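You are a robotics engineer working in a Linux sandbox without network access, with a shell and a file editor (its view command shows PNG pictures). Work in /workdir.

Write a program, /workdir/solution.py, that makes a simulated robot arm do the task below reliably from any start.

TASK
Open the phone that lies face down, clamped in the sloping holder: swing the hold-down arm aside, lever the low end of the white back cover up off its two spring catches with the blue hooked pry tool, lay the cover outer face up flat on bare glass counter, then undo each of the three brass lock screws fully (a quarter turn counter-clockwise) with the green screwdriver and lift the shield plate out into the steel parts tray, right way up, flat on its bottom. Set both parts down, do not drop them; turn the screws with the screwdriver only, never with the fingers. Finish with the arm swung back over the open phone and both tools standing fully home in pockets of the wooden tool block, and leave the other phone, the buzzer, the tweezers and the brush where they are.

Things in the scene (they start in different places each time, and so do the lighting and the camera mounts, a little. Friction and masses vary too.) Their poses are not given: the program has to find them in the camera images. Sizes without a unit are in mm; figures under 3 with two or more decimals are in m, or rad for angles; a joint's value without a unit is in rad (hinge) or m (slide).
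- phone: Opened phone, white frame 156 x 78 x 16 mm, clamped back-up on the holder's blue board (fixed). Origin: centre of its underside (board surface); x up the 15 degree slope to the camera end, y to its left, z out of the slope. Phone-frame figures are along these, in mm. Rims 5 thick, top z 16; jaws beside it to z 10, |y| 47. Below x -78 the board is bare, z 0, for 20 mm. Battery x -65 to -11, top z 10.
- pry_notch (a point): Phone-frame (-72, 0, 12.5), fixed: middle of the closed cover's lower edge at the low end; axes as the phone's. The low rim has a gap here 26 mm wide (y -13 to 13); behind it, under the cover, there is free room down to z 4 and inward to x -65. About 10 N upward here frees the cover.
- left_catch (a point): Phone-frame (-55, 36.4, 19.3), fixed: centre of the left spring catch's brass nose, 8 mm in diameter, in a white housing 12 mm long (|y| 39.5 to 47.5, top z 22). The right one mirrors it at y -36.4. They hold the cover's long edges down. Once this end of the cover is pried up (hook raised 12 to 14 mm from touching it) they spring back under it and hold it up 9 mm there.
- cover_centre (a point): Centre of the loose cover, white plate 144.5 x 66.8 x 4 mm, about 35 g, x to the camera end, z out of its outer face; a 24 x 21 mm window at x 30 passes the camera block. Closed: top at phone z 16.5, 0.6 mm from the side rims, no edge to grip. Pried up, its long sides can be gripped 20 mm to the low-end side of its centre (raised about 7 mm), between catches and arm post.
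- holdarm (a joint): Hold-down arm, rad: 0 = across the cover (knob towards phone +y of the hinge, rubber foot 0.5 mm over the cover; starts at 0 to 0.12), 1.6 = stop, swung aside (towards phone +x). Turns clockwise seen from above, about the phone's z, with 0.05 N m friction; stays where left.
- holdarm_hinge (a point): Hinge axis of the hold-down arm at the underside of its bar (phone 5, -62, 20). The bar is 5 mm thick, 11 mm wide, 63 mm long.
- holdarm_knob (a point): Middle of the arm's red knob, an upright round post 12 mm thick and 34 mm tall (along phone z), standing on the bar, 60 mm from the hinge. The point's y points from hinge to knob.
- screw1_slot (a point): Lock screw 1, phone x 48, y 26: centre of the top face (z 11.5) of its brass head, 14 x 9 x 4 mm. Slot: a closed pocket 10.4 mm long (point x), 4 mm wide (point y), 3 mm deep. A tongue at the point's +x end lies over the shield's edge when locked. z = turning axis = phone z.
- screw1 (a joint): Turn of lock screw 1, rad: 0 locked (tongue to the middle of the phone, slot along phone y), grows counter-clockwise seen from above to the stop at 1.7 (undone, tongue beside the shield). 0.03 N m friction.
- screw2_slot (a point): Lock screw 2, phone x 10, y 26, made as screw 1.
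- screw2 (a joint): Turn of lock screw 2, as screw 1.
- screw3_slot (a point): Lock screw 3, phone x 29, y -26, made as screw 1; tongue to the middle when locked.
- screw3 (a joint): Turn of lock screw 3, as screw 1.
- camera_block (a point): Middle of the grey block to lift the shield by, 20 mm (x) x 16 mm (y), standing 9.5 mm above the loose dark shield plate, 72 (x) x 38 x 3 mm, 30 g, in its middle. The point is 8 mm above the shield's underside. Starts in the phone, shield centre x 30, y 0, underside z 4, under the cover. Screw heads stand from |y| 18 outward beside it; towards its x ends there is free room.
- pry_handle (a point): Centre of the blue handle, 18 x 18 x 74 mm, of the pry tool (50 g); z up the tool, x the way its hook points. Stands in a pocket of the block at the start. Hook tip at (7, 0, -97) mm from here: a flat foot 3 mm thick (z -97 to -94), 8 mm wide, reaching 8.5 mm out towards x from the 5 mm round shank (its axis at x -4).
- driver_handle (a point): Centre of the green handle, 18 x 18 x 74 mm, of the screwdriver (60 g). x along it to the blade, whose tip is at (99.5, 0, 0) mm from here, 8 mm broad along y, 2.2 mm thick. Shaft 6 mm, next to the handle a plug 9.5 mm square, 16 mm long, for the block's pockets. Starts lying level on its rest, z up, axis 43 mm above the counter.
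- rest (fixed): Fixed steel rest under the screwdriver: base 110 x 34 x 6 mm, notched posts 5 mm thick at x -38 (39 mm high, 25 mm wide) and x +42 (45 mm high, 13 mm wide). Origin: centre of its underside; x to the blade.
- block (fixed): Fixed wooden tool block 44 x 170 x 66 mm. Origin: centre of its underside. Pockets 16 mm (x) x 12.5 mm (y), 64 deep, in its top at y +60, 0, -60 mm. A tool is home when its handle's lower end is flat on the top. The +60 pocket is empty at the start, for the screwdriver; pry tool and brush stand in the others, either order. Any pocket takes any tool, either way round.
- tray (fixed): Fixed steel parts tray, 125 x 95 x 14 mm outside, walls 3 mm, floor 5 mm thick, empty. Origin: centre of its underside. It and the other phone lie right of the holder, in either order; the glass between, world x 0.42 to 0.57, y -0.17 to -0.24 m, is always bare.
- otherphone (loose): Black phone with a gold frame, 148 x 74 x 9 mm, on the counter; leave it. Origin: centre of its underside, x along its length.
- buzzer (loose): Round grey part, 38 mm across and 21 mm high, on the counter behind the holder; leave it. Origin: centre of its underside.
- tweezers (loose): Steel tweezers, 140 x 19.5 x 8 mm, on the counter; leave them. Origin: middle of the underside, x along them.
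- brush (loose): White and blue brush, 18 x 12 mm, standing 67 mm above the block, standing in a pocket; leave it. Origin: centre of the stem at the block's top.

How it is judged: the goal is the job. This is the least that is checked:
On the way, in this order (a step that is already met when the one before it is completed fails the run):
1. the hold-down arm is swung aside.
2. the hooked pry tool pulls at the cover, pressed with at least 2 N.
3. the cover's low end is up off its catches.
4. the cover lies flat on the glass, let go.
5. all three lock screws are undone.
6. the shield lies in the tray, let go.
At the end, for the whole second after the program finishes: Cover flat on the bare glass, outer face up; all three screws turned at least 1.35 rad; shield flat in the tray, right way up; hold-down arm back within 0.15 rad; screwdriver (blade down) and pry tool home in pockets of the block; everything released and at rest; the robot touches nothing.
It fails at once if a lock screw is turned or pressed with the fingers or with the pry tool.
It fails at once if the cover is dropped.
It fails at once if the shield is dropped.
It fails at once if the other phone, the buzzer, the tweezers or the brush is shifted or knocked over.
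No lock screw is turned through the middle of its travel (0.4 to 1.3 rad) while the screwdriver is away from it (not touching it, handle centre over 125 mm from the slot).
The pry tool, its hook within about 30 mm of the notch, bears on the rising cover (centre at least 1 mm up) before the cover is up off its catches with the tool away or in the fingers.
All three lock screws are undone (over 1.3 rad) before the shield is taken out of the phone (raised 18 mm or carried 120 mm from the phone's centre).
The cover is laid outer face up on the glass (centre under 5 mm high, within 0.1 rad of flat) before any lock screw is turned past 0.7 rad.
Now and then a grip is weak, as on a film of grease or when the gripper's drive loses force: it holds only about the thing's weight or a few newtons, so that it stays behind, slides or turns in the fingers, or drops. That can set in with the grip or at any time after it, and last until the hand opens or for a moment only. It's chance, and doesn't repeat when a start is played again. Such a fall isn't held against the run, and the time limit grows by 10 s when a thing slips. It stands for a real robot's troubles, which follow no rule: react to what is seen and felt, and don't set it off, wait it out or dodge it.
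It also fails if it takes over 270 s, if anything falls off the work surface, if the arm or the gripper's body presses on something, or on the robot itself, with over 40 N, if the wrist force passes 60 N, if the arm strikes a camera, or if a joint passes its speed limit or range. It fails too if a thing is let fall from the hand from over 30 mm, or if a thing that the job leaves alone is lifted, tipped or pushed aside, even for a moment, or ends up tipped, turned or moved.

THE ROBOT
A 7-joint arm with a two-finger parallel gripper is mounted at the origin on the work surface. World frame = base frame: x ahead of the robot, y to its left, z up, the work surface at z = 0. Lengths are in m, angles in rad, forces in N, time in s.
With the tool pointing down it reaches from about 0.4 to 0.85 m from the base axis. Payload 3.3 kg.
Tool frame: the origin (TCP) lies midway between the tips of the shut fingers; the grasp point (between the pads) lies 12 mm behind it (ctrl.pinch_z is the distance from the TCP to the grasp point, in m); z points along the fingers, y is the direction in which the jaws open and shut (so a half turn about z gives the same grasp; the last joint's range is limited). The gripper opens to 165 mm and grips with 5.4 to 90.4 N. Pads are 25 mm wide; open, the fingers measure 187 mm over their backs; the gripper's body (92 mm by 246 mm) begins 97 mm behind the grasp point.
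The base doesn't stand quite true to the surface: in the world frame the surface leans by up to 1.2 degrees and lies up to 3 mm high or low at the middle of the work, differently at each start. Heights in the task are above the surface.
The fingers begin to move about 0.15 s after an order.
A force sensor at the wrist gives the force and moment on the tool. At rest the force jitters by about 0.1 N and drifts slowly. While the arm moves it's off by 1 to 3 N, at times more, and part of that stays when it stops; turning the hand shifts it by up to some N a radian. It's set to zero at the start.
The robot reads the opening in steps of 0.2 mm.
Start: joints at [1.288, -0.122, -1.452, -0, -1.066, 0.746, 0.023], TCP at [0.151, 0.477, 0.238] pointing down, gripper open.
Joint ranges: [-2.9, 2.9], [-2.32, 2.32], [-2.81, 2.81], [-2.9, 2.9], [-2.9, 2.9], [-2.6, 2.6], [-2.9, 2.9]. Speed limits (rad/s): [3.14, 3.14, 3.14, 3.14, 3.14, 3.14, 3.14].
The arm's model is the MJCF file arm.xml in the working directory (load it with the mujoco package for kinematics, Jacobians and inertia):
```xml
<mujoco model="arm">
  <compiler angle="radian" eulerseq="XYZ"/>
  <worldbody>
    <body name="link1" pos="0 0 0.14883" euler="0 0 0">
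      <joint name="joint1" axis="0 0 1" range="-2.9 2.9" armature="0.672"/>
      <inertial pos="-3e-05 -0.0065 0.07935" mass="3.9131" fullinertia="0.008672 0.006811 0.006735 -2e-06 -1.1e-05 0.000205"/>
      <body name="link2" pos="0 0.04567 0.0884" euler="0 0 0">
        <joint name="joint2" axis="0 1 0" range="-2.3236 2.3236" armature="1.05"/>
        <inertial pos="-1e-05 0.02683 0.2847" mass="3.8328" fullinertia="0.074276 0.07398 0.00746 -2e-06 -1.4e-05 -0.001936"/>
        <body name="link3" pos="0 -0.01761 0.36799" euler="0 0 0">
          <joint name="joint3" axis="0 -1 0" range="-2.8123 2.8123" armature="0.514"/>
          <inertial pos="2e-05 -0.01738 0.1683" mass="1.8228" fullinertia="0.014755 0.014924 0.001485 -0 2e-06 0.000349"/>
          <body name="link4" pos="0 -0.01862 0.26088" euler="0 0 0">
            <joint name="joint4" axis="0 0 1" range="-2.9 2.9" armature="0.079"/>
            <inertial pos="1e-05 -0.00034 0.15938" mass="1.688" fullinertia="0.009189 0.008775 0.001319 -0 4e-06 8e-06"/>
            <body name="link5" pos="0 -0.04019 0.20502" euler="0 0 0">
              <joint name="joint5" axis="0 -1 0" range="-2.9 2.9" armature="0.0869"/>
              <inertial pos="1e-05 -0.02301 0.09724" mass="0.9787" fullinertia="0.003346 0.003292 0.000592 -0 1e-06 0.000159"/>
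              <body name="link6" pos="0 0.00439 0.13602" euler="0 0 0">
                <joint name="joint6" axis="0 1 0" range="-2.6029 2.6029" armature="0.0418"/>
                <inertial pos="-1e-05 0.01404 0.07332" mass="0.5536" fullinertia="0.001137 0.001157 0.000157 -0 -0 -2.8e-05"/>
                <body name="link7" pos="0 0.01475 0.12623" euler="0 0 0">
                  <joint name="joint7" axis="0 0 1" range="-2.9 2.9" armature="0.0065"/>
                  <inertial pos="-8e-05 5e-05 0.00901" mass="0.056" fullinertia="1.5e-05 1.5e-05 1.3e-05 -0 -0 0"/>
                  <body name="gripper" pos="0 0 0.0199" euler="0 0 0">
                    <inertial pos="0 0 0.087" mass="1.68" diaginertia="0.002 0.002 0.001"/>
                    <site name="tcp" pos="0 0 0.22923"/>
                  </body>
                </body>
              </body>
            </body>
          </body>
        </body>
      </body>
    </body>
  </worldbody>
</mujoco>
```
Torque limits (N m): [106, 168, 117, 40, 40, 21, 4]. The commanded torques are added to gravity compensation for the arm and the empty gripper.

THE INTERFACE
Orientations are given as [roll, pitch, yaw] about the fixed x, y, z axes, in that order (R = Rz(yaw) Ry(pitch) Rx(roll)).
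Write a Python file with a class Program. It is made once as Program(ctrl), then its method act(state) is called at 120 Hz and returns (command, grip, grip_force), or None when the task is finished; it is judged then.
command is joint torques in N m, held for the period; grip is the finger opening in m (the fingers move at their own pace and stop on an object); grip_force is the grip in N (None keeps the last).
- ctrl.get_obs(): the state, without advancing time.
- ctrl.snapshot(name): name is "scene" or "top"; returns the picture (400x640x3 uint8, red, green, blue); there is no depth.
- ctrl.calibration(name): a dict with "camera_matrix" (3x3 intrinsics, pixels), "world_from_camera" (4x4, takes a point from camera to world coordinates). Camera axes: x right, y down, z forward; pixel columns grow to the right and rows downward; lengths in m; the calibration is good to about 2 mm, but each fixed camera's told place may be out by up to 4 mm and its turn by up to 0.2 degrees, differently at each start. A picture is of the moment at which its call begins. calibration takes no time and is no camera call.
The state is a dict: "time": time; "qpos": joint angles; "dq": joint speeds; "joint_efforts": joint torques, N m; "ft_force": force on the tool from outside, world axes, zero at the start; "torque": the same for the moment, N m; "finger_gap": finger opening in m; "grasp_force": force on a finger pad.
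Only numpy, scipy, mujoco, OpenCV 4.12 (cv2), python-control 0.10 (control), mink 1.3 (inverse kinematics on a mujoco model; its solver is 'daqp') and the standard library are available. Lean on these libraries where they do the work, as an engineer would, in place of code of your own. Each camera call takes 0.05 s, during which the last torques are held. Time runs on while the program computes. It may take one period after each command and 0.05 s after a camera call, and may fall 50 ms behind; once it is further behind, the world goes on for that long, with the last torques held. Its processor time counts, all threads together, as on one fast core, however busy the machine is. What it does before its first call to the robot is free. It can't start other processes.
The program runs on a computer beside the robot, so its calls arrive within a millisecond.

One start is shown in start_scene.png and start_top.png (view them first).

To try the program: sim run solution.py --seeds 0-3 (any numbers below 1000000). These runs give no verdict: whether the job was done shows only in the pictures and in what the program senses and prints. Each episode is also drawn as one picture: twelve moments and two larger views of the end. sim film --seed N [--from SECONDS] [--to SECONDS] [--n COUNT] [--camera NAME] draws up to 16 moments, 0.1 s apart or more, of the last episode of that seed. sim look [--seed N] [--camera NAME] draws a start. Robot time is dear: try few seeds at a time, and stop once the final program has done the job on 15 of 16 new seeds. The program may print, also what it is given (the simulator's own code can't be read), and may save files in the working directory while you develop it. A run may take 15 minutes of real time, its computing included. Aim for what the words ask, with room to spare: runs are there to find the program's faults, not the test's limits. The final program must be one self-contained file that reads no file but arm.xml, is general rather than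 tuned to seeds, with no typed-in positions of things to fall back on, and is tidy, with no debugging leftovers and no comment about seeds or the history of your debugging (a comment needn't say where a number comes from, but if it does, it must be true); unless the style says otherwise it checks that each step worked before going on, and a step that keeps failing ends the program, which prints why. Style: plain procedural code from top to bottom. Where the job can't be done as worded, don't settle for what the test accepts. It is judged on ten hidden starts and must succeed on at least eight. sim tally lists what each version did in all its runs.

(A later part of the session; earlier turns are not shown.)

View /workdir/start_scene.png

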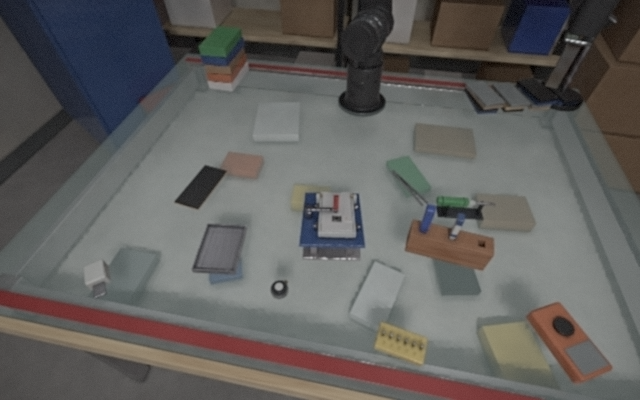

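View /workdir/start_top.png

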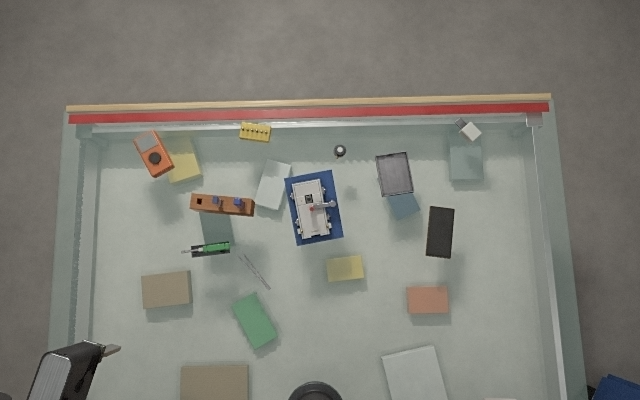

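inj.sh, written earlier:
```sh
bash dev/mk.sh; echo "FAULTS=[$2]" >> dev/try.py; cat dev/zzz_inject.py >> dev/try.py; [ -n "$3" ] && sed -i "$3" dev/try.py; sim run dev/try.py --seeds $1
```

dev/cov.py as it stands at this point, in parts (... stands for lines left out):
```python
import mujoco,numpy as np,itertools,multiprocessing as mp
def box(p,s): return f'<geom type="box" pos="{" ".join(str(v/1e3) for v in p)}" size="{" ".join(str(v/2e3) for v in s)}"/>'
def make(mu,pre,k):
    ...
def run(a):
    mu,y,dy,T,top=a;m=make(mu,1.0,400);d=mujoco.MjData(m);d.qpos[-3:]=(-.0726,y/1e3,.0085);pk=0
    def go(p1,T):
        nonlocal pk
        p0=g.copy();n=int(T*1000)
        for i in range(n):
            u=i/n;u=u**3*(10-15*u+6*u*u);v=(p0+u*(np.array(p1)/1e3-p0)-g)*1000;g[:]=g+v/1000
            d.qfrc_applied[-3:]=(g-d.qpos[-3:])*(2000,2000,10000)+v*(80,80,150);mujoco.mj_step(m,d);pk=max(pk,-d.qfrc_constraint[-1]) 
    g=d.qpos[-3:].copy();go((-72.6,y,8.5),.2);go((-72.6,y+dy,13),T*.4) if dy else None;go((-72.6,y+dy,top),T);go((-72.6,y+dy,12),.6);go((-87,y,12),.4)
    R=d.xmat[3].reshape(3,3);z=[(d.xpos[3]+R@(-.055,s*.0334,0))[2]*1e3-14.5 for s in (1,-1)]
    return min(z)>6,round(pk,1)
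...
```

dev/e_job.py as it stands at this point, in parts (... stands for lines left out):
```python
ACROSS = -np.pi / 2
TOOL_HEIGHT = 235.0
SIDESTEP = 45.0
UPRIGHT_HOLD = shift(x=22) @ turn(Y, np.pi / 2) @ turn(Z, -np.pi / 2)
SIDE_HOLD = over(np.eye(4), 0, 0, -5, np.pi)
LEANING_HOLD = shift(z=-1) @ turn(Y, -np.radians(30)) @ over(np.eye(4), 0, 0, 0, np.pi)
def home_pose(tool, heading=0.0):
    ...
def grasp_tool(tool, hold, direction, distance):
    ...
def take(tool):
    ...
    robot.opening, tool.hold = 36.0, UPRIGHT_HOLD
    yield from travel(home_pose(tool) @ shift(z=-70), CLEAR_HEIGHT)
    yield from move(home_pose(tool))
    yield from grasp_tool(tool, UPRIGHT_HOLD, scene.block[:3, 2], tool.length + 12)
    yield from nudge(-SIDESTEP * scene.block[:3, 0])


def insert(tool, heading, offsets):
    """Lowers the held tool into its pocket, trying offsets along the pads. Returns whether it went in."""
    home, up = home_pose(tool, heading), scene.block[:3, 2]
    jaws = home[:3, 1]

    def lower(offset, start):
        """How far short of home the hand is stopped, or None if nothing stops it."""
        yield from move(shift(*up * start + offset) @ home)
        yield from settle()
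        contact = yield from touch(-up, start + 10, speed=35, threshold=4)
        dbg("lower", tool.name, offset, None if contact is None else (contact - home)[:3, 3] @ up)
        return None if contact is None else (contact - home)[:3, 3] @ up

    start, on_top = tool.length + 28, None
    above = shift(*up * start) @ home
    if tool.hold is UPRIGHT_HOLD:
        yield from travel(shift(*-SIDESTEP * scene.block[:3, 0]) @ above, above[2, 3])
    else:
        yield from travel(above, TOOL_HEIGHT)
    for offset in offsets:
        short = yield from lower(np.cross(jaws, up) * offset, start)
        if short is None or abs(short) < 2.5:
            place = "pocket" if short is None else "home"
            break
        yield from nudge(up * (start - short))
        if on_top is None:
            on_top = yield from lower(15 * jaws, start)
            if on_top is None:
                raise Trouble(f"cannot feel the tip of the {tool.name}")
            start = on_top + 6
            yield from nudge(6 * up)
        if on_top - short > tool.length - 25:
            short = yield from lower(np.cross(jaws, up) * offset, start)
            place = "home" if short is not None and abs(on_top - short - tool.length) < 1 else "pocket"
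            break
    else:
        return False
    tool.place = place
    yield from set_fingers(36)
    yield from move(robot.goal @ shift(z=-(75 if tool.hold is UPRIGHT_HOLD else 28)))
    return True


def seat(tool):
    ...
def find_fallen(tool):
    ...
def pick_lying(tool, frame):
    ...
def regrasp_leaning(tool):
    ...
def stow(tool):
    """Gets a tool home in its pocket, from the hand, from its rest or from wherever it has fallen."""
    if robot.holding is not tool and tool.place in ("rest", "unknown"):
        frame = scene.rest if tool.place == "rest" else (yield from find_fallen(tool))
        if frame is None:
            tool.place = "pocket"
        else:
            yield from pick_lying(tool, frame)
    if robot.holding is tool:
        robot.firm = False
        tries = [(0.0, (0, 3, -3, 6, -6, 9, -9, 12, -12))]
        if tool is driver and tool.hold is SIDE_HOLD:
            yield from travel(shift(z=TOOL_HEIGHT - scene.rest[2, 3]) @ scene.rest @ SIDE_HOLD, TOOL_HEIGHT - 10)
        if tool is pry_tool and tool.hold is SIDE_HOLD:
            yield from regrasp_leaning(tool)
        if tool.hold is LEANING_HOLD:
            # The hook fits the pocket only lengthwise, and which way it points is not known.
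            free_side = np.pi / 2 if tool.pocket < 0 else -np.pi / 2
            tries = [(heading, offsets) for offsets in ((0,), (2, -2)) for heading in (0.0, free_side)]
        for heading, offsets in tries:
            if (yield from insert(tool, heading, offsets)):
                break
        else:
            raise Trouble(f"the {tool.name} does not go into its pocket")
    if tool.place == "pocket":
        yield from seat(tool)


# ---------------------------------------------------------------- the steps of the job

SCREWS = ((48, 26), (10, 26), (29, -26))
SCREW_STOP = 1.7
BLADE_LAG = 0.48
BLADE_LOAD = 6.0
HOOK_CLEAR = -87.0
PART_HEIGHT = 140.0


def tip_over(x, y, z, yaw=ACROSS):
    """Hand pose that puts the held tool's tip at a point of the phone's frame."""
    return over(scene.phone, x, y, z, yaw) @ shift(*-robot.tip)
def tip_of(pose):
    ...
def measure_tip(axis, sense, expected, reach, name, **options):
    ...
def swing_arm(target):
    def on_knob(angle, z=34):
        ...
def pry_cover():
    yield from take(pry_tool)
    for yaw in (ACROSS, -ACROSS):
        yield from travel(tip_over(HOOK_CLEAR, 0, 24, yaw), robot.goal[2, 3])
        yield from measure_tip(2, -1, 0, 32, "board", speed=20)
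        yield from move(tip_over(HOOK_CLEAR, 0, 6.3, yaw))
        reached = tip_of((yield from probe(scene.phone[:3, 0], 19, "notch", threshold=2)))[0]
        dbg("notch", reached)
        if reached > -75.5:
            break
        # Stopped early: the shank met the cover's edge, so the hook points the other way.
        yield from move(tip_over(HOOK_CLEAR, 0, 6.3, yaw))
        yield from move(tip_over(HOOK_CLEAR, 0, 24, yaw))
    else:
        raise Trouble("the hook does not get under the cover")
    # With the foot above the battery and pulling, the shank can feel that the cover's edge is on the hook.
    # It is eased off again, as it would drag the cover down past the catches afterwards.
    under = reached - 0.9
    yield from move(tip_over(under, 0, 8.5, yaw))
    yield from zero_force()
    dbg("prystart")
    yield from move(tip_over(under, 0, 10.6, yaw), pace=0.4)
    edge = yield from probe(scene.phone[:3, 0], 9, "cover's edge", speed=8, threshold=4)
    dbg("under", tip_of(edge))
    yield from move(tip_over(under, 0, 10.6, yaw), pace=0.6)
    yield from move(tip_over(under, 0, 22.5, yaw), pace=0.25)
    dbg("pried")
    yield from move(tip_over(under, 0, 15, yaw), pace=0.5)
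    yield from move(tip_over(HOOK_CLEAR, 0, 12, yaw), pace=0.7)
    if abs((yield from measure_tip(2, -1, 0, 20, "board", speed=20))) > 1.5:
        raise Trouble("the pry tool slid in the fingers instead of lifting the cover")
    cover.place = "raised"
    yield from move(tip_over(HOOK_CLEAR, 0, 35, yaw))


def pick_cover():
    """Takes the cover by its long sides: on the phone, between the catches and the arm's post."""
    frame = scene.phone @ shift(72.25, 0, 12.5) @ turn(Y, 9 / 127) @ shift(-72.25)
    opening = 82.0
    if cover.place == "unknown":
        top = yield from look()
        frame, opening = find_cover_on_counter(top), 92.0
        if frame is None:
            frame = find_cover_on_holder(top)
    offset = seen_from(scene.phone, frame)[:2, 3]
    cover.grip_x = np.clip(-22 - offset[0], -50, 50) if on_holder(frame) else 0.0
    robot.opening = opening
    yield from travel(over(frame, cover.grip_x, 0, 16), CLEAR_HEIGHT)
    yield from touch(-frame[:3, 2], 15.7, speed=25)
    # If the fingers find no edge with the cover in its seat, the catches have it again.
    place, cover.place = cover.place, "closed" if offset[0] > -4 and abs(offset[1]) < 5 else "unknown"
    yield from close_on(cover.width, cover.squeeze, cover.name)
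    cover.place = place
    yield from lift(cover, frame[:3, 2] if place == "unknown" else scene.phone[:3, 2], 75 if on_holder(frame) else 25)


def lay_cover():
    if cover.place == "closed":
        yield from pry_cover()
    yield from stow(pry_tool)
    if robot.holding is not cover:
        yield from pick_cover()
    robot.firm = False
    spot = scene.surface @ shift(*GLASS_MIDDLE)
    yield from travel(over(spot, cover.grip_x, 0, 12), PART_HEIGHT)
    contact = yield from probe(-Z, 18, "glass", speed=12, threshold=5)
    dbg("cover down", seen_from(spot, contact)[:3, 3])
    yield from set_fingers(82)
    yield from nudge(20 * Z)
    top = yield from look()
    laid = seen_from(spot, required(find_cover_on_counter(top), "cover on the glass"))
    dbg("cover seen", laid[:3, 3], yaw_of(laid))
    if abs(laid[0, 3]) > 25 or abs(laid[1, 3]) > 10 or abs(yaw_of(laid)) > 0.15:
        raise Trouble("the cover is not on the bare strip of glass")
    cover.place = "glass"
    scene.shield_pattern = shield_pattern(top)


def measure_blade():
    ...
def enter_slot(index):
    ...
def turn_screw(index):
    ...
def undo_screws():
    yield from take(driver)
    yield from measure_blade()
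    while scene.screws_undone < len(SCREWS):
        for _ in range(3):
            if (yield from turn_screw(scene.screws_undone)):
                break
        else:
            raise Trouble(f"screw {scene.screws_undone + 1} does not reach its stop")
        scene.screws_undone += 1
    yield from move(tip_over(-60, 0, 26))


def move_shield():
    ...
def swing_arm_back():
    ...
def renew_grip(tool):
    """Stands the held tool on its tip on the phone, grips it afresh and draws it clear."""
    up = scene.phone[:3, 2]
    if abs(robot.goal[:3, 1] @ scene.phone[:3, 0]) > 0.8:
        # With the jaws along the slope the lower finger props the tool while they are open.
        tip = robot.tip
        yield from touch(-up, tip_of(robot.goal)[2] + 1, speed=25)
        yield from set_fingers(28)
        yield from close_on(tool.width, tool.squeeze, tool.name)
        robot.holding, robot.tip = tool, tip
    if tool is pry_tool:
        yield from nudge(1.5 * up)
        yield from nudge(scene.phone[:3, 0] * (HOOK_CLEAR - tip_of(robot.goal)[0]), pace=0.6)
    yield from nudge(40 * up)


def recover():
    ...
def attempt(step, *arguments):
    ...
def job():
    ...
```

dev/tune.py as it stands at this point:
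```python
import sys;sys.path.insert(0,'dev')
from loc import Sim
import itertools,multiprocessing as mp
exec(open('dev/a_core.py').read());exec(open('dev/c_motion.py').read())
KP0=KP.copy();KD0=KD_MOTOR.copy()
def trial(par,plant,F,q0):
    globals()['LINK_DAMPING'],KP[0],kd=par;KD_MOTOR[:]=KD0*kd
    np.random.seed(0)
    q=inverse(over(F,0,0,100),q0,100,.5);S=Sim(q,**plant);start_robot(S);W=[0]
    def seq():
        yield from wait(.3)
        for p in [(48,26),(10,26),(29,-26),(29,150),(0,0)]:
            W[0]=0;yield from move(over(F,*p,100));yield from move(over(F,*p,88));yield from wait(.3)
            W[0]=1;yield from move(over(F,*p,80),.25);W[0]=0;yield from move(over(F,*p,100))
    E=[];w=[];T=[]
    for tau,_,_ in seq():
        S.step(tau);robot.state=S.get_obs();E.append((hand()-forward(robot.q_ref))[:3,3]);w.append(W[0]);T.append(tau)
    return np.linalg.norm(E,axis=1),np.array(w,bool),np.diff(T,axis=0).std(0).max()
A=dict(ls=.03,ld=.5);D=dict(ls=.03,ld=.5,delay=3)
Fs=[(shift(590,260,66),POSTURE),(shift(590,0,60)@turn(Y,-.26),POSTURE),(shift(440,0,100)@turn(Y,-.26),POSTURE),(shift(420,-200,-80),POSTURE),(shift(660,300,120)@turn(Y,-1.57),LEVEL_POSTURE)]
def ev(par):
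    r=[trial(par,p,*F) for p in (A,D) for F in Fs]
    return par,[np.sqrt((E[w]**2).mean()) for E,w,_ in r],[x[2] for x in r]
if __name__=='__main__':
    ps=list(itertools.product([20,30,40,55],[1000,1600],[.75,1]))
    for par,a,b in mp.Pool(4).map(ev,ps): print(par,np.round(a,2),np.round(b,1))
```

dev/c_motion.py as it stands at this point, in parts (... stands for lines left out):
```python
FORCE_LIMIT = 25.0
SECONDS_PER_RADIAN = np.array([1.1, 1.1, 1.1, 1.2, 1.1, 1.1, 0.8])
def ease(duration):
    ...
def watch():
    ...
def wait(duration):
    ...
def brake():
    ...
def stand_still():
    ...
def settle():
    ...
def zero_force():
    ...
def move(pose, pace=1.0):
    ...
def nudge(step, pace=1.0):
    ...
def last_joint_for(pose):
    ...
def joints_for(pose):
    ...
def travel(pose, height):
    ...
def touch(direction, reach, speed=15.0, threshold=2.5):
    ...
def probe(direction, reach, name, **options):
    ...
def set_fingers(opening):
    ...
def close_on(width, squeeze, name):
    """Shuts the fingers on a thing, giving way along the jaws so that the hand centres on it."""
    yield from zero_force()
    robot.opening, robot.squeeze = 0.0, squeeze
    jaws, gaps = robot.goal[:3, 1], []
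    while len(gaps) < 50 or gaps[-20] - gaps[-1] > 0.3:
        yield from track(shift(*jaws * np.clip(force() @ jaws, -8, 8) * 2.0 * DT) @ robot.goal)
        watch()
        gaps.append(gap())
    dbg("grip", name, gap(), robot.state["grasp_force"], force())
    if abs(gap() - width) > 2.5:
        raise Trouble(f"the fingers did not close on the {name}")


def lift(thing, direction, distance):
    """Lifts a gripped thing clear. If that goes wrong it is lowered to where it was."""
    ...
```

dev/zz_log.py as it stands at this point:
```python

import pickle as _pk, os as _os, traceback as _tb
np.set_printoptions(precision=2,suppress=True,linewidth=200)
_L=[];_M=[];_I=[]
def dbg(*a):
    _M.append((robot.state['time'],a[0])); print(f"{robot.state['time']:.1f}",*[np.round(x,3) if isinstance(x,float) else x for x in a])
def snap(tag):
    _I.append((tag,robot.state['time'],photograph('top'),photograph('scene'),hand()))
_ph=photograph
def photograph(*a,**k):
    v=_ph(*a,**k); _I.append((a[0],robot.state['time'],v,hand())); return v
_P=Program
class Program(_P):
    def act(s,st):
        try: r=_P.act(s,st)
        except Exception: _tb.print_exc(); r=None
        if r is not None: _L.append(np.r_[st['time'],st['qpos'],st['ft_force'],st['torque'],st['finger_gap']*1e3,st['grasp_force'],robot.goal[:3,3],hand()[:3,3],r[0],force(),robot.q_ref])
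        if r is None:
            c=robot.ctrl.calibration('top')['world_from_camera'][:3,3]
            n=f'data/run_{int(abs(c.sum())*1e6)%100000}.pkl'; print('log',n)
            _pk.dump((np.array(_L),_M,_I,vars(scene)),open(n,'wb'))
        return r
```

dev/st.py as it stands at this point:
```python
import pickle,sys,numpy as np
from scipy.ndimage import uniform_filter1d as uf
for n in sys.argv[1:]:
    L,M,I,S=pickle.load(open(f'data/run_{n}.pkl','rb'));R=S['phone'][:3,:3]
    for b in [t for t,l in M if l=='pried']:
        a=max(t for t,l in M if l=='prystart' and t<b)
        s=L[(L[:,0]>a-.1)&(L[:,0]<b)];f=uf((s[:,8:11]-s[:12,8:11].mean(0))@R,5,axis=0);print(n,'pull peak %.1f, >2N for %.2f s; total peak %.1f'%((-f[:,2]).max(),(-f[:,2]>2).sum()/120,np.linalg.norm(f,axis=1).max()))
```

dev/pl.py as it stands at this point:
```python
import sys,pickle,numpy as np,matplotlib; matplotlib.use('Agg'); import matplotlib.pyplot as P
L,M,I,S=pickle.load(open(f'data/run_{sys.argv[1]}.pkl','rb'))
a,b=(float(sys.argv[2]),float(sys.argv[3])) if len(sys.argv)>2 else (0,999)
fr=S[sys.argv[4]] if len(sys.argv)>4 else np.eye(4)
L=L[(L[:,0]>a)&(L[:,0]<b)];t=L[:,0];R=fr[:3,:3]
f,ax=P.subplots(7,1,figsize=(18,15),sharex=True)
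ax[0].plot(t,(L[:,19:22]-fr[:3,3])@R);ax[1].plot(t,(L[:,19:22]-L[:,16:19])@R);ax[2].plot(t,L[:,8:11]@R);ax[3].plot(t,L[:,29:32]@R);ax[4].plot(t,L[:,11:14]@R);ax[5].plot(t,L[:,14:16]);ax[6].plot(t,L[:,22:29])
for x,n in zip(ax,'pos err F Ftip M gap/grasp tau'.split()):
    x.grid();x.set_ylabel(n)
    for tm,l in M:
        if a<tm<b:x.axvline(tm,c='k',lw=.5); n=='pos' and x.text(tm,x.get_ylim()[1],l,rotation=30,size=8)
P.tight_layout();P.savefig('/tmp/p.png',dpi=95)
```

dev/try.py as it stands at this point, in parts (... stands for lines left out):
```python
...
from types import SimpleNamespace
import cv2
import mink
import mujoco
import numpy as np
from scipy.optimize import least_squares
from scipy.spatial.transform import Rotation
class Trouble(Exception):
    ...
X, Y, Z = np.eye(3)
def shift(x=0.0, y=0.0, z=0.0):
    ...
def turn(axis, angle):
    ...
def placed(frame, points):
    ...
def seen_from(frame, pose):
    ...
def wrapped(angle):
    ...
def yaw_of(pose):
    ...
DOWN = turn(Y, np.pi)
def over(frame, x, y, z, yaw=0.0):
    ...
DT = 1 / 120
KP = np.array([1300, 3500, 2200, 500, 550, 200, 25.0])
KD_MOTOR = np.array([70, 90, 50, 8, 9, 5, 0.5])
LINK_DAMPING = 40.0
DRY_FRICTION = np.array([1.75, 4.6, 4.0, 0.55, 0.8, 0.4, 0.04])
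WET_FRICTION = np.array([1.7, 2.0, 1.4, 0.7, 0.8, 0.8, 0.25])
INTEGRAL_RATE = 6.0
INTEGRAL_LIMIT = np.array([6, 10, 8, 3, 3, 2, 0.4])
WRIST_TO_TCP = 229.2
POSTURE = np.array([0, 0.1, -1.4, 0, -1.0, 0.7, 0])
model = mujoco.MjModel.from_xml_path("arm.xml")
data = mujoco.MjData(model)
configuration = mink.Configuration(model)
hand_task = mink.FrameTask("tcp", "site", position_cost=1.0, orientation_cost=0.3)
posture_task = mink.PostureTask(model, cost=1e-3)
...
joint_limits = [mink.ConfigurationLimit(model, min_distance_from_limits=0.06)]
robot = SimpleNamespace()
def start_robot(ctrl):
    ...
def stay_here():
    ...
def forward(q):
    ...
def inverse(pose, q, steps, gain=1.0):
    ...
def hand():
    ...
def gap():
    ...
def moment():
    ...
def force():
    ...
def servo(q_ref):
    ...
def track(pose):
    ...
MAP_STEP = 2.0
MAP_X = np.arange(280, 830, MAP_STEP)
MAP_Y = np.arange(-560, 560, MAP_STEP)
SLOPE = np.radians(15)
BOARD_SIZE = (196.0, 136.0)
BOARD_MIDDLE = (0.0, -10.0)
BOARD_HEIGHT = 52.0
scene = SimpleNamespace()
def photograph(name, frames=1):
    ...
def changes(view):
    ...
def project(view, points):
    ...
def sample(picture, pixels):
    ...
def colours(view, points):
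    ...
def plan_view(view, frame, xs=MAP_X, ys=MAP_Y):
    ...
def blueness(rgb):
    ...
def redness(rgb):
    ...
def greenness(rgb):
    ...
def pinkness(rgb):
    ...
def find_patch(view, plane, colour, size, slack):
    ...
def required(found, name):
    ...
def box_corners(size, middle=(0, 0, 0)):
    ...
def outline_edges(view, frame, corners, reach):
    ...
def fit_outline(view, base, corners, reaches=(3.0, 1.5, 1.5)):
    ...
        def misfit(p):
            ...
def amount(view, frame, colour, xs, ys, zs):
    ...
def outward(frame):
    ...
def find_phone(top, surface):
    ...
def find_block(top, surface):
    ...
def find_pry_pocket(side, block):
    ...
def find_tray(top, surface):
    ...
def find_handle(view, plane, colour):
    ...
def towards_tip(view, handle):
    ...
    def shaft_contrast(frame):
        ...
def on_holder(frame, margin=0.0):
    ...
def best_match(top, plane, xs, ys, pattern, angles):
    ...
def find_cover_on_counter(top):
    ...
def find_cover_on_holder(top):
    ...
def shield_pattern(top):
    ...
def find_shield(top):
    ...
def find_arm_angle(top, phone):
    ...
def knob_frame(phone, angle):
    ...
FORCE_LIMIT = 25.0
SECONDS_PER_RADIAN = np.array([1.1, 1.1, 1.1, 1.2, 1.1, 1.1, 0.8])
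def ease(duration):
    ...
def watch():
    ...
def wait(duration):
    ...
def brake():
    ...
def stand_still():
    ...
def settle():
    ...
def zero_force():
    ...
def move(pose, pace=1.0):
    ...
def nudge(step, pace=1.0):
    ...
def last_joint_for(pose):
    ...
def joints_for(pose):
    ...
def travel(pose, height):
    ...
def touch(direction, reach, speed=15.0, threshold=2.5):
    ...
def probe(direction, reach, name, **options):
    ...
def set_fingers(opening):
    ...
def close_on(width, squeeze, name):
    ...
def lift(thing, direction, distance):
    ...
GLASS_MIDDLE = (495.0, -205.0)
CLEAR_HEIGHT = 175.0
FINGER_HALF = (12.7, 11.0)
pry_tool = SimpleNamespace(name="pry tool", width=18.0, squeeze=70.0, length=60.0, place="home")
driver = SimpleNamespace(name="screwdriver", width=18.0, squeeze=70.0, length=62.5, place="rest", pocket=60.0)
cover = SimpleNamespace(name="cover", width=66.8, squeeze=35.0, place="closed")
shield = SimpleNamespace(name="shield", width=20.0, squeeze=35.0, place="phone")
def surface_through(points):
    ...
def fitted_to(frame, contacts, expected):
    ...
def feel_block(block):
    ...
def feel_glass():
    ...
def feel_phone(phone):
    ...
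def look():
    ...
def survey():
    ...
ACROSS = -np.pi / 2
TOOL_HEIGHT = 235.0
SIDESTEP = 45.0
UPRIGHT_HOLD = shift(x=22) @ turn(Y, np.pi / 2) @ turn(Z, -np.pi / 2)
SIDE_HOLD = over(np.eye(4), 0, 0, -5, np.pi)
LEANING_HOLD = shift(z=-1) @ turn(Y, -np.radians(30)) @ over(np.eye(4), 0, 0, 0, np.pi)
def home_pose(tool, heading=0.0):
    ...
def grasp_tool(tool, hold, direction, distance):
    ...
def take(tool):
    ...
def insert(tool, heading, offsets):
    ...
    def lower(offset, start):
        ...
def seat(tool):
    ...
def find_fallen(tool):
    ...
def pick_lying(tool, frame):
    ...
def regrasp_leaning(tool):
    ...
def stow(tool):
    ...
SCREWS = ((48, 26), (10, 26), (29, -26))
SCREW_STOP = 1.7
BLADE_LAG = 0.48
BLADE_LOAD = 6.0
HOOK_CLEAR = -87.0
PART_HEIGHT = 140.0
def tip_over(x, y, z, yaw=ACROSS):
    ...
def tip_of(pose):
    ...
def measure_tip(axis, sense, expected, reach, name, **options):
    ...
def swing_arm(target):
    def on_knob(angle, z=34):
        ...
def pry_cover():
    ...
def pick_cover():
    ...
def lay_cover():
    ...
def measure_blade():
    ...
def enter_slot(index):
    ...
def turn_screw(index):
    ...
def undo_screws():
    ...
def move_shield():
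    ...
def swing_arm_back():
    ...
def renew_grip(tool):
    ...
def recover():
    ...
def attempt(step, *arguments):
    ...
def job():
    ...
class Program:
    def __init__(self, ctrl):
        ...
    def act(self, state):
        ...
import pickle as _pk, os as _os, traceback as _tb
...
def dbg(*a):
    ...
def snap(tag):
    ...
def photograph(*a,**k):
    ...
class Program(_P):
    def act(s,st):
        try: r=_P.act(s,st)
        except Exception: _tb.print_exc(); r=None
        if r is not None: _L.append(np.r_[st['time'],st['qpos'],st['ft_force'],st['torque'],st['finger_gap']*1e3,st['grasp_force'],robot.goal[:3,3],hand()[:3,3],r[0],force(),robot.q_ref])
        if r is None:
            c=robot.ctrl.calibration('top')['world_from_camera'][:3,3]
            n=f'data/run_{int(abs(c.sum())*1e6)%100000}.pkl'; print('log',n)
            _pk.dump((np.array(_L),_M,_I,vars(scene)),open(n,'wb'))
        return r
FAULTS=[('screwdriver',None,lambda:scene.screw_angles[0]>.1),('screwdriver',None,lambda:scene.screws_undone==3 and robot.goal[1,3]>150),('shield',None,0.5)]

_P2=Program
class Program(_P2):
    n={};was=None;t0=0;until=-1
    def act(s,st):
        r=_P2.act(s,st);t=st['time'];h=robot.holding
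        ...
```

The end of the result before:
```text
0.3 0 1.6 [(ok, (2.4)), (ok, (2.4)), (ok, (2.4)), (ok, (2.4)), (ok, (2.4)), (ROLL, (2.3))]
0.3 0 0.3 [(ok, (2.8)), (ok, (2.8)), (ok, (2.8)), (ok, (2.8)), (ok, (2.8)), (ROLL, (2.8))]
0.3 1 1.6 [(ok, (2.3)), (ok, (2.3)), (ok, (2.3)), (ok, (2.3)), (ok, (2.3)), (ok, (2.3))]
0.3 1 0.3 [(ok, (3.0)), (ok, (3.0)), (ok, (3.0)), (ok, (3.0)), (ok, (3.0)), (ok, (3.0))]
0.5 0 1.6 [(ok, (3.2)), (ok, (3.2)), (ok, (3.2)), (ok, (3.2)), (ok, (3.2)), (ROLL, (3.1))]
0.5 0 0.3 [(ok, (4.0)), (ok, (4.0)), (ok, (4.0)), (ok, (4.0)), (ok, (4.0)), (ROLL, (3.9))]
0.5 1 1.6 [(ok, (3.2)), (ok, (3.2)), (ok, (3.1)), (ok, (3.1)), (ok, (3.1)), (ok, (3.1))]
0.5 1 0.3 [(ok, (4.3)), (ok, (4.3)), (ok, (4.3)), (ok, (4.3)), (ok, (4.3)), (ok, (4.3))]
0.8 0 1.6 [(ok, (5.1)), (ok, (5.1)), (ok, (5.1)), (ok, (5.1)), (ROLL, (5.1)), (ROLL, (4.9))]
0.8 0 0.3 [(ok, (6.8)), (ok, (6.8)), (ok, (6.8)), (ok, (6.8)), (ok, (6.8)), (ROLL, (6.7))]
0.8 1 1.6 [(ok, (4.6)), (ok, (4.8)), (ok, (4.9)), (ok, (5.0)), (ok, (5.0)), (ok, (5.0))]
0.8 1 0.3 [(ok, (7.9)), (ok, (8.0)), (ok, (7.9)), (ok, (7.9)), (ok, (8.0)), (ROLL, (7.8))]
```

```bash
cd /workdir; python - <<'E'
s=open('dev/cov.py').read()
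a=s.index('    g=d.qpos[-3:].copy()')
s=s[:a]+'''    def ok():
        R=d.xmat[3].reshape(3,3);z=[(d.xpos[3]+R@(-.055,s*.0334,0))[2]*1e3-14.5 for s in (1,-1)];return 'ok' if min(z)>6 else 'closed' if max(z)<2 else 'ROLL%+d'%np.sign(z[1]-z[0])
    g=d.qpos[-3:].copy();go((-72.6,y,8.5),.2)
    if mode in('press','hold'):
        go((-72.6,y,10.6),.5);go((-67.3,y+dy,10.6),.6)
        if mode=='press':go((-72.6,y,10.6),.4)
    x=-68 if mode=='hold' else -72.6
    go((x,y,22.5),T);go((-72.6,y,12),.6);go((-87,y,12),.4);r=ok()
    if mode=='fix':
        go((-87,dy,6.3),.4);go((-72.6,dy,6.3),.4);go((-72.6,dy,top),T);go((-72.6,dy,12),.6);go((-87,dy,12),.4);r+='>'+ok()
    return r
if __name__=='__main__':
    P=mp.Pool(4)
    for mode,mu in itertools.product(('press','hold'),(.3,.5,.8)):
        print(mode,mu,P.map(run,[(mu,y,dy,1.6,22.5,mode) for y in (0,1.5,3) for dy in (-1,0,1)]))
    for mu in (.3,.5,.8):
      for top in (22.5,26): print('fix',mu,top,P.map(run,[(mu,-7,dy,1.,top,'fix') for dy in (0,4,8,-4)]))
'''
s=s.replace('mu,y,dy,T,top=a','mu,y,dy,T,top,mode=a')
open('dev/cov.py','w').write(s)
E
python dev/cov.py
```

```text
press 0.3 ['ok', 'ok', 'ok', 'ok', 'ok', 'ok', 'ok', 'ok', 'ok']
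press 0.5 ['ok', 'ok', 'ok', 'ok', 'ok', 'ok', 'ok', 'ok', 'ok']
press 0.8 ['ok', 'ok', 'ok', 'ok', 'ok', 'ok', 'ok', 'ok', 'ok']
hold 0.3 ['ok', 'ok', 'ok', 'ok', 'ok', 'ok', 'ok', 'ok', 'ok']
hold 0.5 ['ok', 'ok', 'ok', 'ok', 'ok', 'ok', 'ok', 'ok', 'ok']
hold 0.8 ['ok', 'ok', 'ok', 'ok', 'ok', 'ok', 'ok', 'ok', 'ok']
fix 0.3 22.5 ['ROLL+1>ROLL+1', 'ROLL+1>ROLL+1', 'ROLL+1>ROLL+1', 'ROLL+1>ROLL+1']
fix 0.3 26 ['ROLL+1>ROLL+1', 'ROLL+1>ROLL+1', 'ROLL+1>ROLL+1', 'ROLL+1>ROLL+1']
fix 0.5 22.5 ['ROLL+1>ROLL+1', 'ROLL+1>ROLL+1', 'ROLL+1>ROLL+1', 'ROLL+1>ROLL+1']
fix 0.5 26 ['ROLL+1>ROLL+1', 'ROLL+1>ROLL+1', 'ROLL+1>ROLL+1', 'ROLL+1>ROLL+1']
fix 0.8 22.5 ['ROLL+1>ROLL+1', 'ROLL+1>ROLL+1', 'ROLL+1>ROLL+1', 'ROLL+1>ROLL+1']
fix 0.8 26 ['ROLL+1>ROLL+1', 'ROLL+1>ok', 'ROLL+1>ok', 'ROLL+1>ROLL+1']
```

```bash
cd /workdir; sim film --seed 7 --from 101.2 --to 106.2 --n 4 --camera scene; python dev/pl.py 14197 100.5 106.5 phone
```

View /workdir/pics/part_4_7.png

View /tmp/p.png

```text
picture: /workdir/pics/part_4_7.png
```

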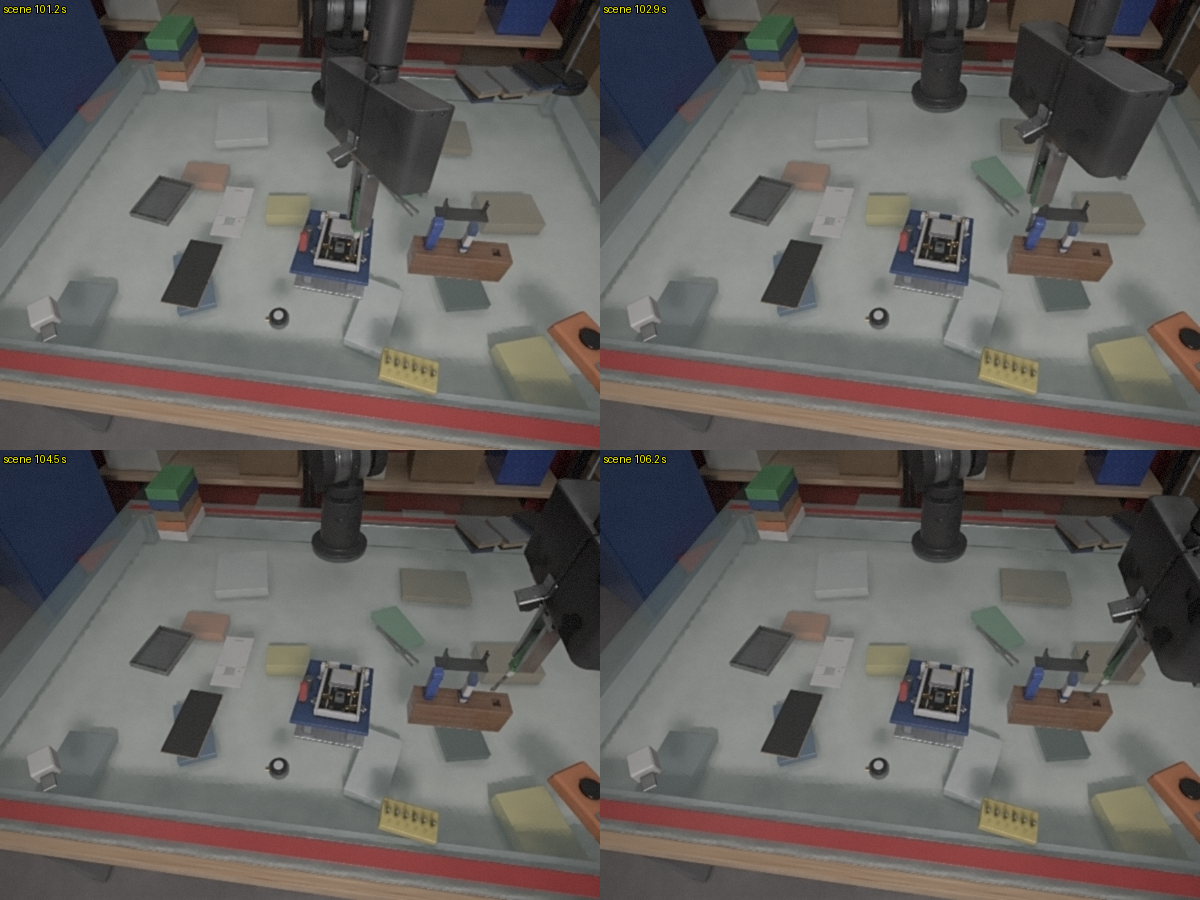

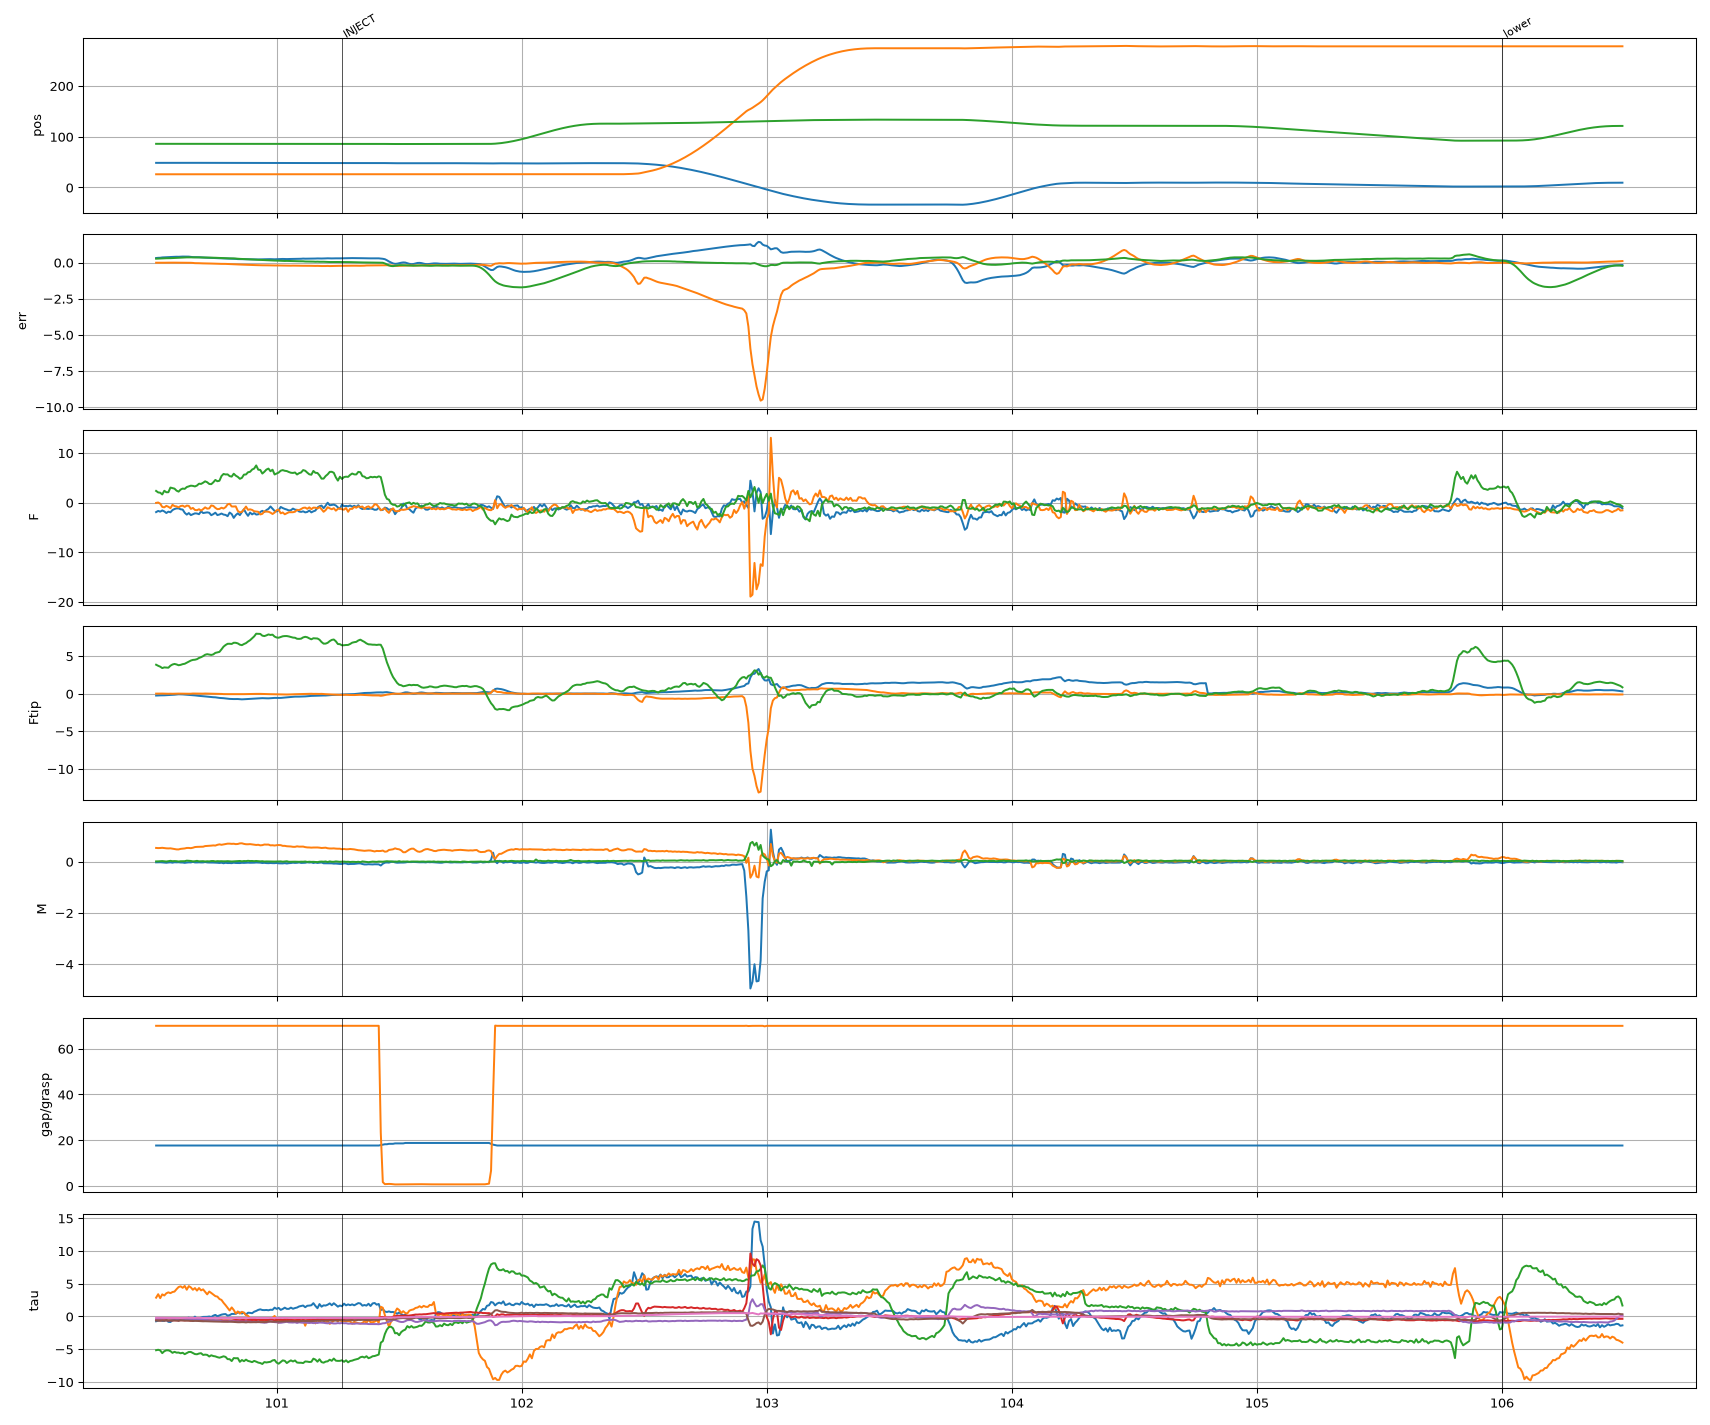

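```bash
cd /workdir; python - <<'E'
s=open('dev/e_job.py').read()
a=s.index('def insert(');b=s.index('def seat(')
s=s[:a]+'''def insert(tool, heading, pivots):
    """Lowers the held tool into its pocket and lets go. Returns whether it went in.

    pivots are the angles, in degrees, by which the tool may have turned between the pads.
    """
    home, up = home_pose(tool, heading), scene.block[:3, 2]

    def lower(pose, start):
        """How far short of a pose the hand is stopped, or None if nothing stops it."""
        yield from move(shift(*up * start) @ pose)
        yield from settle()
        contact = yield from touch(-up, start + 10, speed=35, threshold=4)
        dbg("lower", tool.name, None if contact is None else (contact - pose)[:3, 3] @ up)
        return None if contact is None else (contact - pose)[:3, 3] @ up

    start, on_top = tool.length + 28, None
    above = shift(*up * start) @ home
    if tool.hold is UPRIGHT_HOLD:
        yield from travel(shift(*-SIDESTEP * scene.block[:3, 0]) @ above, above[2, 3])
    else:
        yield from travel(above, TOOL_HEIGHT)
    for pivot in pivots:
        pose = home @ shift(z=-15) @ turn(Y, np.radians(pivot)) @ shift(z=15)
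        short = yield from lower(pose, start)
        if short is None or abs(short) < 2.5:
            place = "pocket" if short is None else "home"
            break
        yield from nudge(up * (start - short))
        if on_top is None:
            # The tool may have slid in the fingers: the block's top beside the pocket tells its length.
            on_top = yield from lower(shift(*15 * home[:3, 1]) @ home, start)
            if on_top is None:
                raise Trouble(f"cannot feel the tip of the {tool.name}")
            start = on_top + 10
            yield from nudge(10 * up)
        if on_top - short > tool.length - 25:
            short = yield from lower(pose, start)
            place = "home" if short is not None and abs(on_top - short - tool.length) < 1 else "pocket"
            break
    else:
        return False
    tool.place = place
    yield from set_fingers(36)
    yield from move(robot.goal @ shift(z=-(75 if tool.hold is UPRIGHT_HOLD else 28)))
    return True


'''+s[b:]
a=s.index('        tries = [(0.0, (0, 3');b=s.index('        else:\n            raise Trouble(f"the {tool.name} does not go into')
s=s[:a]+'''        if tool is pry_tool and tool.hold is SIDE_HOLD:
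            yield from regrasp_leaning(tool)
        if tool.hold is UPRIGHT_HOLD:
            tries = [(0.0, (0, 2, -2, 4.5, -4.5, 7, -7, 9.5, -9.5, 12, -12))]
        elif tool.hold is SIDE_HOLD:
            yield from travel(scene.rest @ shift(z=TOOL_HEIGHT - scene.rest[2, 3]) @ SIDE_HOLD, TOOL_HEIGHT - 10)
            tries = [(0.0, (0, 4, -4, 9, 14, 19, 24))]
        else:
            # The hook fits the pocket only lengthwise, and which way it points is not known.
            free_side = np.pi / 2 if tool.pocket < 0 else -np.pi / 2
            tries = [(heading, pivots) for pivots in ((0,), (1.5, -1.5)) for heading in (0.0, free_side)]
        for heading, pivots in tries:
            if (yield from insert(tool, heading, pivots)):
                break
'''+s[b:]
a=s.index("    # With the foot above");b=s.index('    dbg("pried")')
s=s[:a]+'''    under = reached - 0.9
    yield from move(tip_over(under, 0, 8.5, yaw))
    yield from settle()
    dbg("prystart")
    yield from move(tip_over(under, 0, 22.5, yaw), pace=0.25)
'''+s[b:]
s=s.replace('''    # If the fingers find no edge with the cover in its seat, the catches have it again.
    place, cover.place = cover.place, "closed" if''','''    # If the fingers find no edges with the cover in its seat, a catch still has it.
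    place, cover.place = cover.place, "caught" if''')
s=s.replace('''def lay_cover():
''','''def shut_cover():
    """With one edge under its catch the cover only rolls on the hook, so prying starts again from shut."""
    robot.opening = 0.0
    yield from travel(over(scene.phone, -52, 0, 34), CLEAR_HEIGHT)
    yield from set_fingers(0)
    contact = yield from probe(-scene.phone[:3, 2], 22, "cover", threshold=10)
    dbg("shut", seen_from(scene.phone, contact)[2, 3])
    cover.place = "closed" if seen_from(scene.phone, contact)[2, 3] < 17.5 else "unknown"
    yield from nudge(20 * scene.phone[:3, 2])


def lay_cover():
    if cover.place == "caught":
        yield from shut_cover()
''')
s=s.replace('yield from move(tip_over(-60, 0, 26))','yield from move(tip_over(HOOK_CLEAR, 0, 30))')
s=s.replace('''    yield from nudge(40 * up)
''','''    yield from nudge(40 * up)
    yield from move(tip_over(HOOK_CLEAR, 0, 45))
''')
s=s.replace('HOOK_CLEAR','LOW_END')
open('dev/e_job.py','w').write(s)
s=open('dev/c_motion.py').read()
s=s.replace('robot.opening, robot.squeeze = 0.0, squeeze','robot.opening, robot.squeeze = 0.0, min(squeeze, 12.0)')
s=s.replace('''        raise Trouble(f"the fingers did not close on the {name}")
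''','''        raise Trouble(f"the fingers did not close on the {name}")
    if squeeze > robot.squeeze:
        robot.squeeze = squeeze
        yield from wait(0.25)
''').replace('''"""Shuts the fingers on a thing, giving way along the jaws so that the hand centres on it."""''','''"""Shuts the fingers gently on a thing, giving way so that the hand centres on it, then squeezes."""''')
open('dev/c_motion.py','w').write(s)
s=open('dev/zz_log.py').read().replace("if r is None:\n","if st['time']>266: r=None\n        if r is None:\n");open('dev/zz_log.py','w').write(s)
s=open('dev/st.py').read().replace('(L[:,0]>a-.1)','(L[:,0]>a)');open('dev/st.py','w').write(s)
E
bash dev/inj.sh 6 "('cover',None,lambda:robot.goal[1,3]<-120),('screwdriver',None,lambda:robot.goal[2,2]>-.7)" 's/under = reached - 0.9/under = reached - 0.9; scene.n=getattr(scene,"n",0)+1; robot.tip[0]+=7*(scene.n==1)/; s/^    cover.place = "raised"$/    cover.place = "raised"; robot.tip[0]=0/' | grep -v 'grip \|tip \|start'
bash dev/inj.sh 7 "('screwdriver',None,lambda:scene.screw_angles[0]>.1),('screwdriver',None,lambda:scene.screws_undone==3 and robot.goal[1,3]>150),('shield',None,0.5)" | grep -v 'grip \|tip \|start'
```

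```text
seed 6: ran (267.31 s, 0.13 s of it while the program computed)
  peaks (forces smoothed over 0.04 s; joint_speed as a share of its limit): {'wrist_N': 22.59, 'joint_speed': 0.67}
  printed:
    26.4 survey [  -1.41    0.35   99.99 1078.89] [ 2.51  1.19 -0.04] [-0.94 -0.04  0.07] 51.822 0.136 0.0
    44.5 notch -71.748
    47.2 pried
    56.0 lower pry tool -0.057
    62 s, lay_cover: the hand ran into something
    66.9 shut 16.423
    78.8 notch -71.764
    81.6 pried
    90.7 lower pry tool -0.125
    98.4 INJECT cover [ 491.44 -117.26  140.44]
    99 s, lay_cover: the cover has left the fingers
    112.1 cover down [ 0.2  -0.09  0.29]
    116.3 cover seen [-1.8  -0.06  0.  ] -0.018
    123.6 INJECT screwdriver [504.02 292.93 234.85]
    124 s, stow: the screwdriver has left the fingers
    136.6 fallen [np.float64(17.817369450282406), np.float64(17.834028016267617)] 8.82 [535.74 299.51  17.1 ] -3.046
    151.2 lower screwdriver None
    166.0 seat 73.873
    180.2 slot [48.02 26.17 11.45]
    181.4 slot [48.63 25.79 11.44]
    182.6 slot [46.9  26.07 11.48]
    184.2 slot [47.44 27.26 11.43]
    185.7 slot [47.76 24.86 11.42]
    186 s, undo_screws: the blade does not find the slot of screw 1
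    195.1 lower screwdriver -0.616
    210.4 slot [47.99 26.17 11.45]
    211.7 slot [48.56 25.79 11.41]
    212.9 slot [46.94 26.06 11.41]
    214.5 slot [47.53 27.21 11.44]
    215.9 slot [47.8  24.92 11.39]
    216 s, undo_screws: the blade does not find the slot of screw 1
    225.3 lower screwdriver -0.292
    240.7 slot [48.01 26.17 11.43]
    242.0 slot [48.58 25.8  11.4 ]
    243.2 slot [46.83 26.07 11.44]
    244.7 slot [47.49 27.26 11.42]
    246.1 slot [47.75 24.99 11.41]
    246 s, undo_screws: the blade does not find the slot of screw 1
    255.5 lower screwdriver -0.582
    log data/run_6891.pkl
seed 6 drawn, picture: /workdir/pics/film_28_6.png
1 run
seed 7: ran (239.09 s, 0.48 s of it while the program computed)
  peaks (forces smoothed over 0.04 s; joint_speed as a share of its limit): {'wrist_N': 7.89, 'joint_speed': 0.69}
  printed:
    26.5 survey [   0.97    1.62   99.98 -335.21] [2.54 1.33 0.03] [-0.67 -0.25 -0.07] 51.76 0.115 -60.0
    44.2 notch -71.711
    46.7 pried
    55.1 lower pry tool 0.128
    65.3 cover down [-22.3   -0.25   0.07]
    69.5 cover seen [ 0. -1.  0.] -0.0
    82.3 lower screwdriver 1.768
    100.1 slot [48.02 26.05  8.55]
    101.1 INJECT screwdriver [614.18  57.77 150.63]
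    109.5 lower screwdriver -0.507
    124.9 slot [48.01 26.04  8.58]
    128.2 spun 2.338 [ 0.48 -0.24 -0.14] 0.021 [0.19 0.15 5.76]
    132.8 slot [10.04 25.98  8.58]
    136.3 spun 2.301 [ 0.64 -0.13 -0.13] 0.02 [0.07 0.19 6.55]
    140.8 slot [ 29.05 -25.99   8.61]
    144.3 spun 2.301 [ 0.28 -0.26 -0.14] 0.02 [0.01 0.18 6.14]
    148.5 INJECT screwdriver [503.24 149.9  179.21]
    149 s, stow: the screwdriver has left the fingers
    160.4 fallen [np.float64(17.861751518277952), np.float64(17.838016170818186)] 8.842 [545.69 392.74  21.16] -1.398
    178.2 lower screwdriver -1.407
    189.4 shield score 0.963 0.839
    193.8 shield found [613.33  33.1   78.62] -0.083
    197.0 INJECT shield [606.73  32.73 102.35]
    198 s, move_shield: the shield has left the fingers
    200.9 shield score 0.909 0.814
    205.0 shield found [585.01  35.35  76.28] -0.083
    211.9 shield score 0.865 0.804
    215.9 shield found [579.04  35.83  75.44] -0.083
    223.4 shield down [-0.16 -0.33  7.43]
    227.8 shield score 0.626 0.738
    227.8 shield seen [ 0.21 -0.19  7.  ] -0.0
    237.4 arm seen 0.046
    Done.
    log data/run_14197.pkl
seed 7 drawn, picture: /workdir/pics/film_29_7.png
1 run
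```

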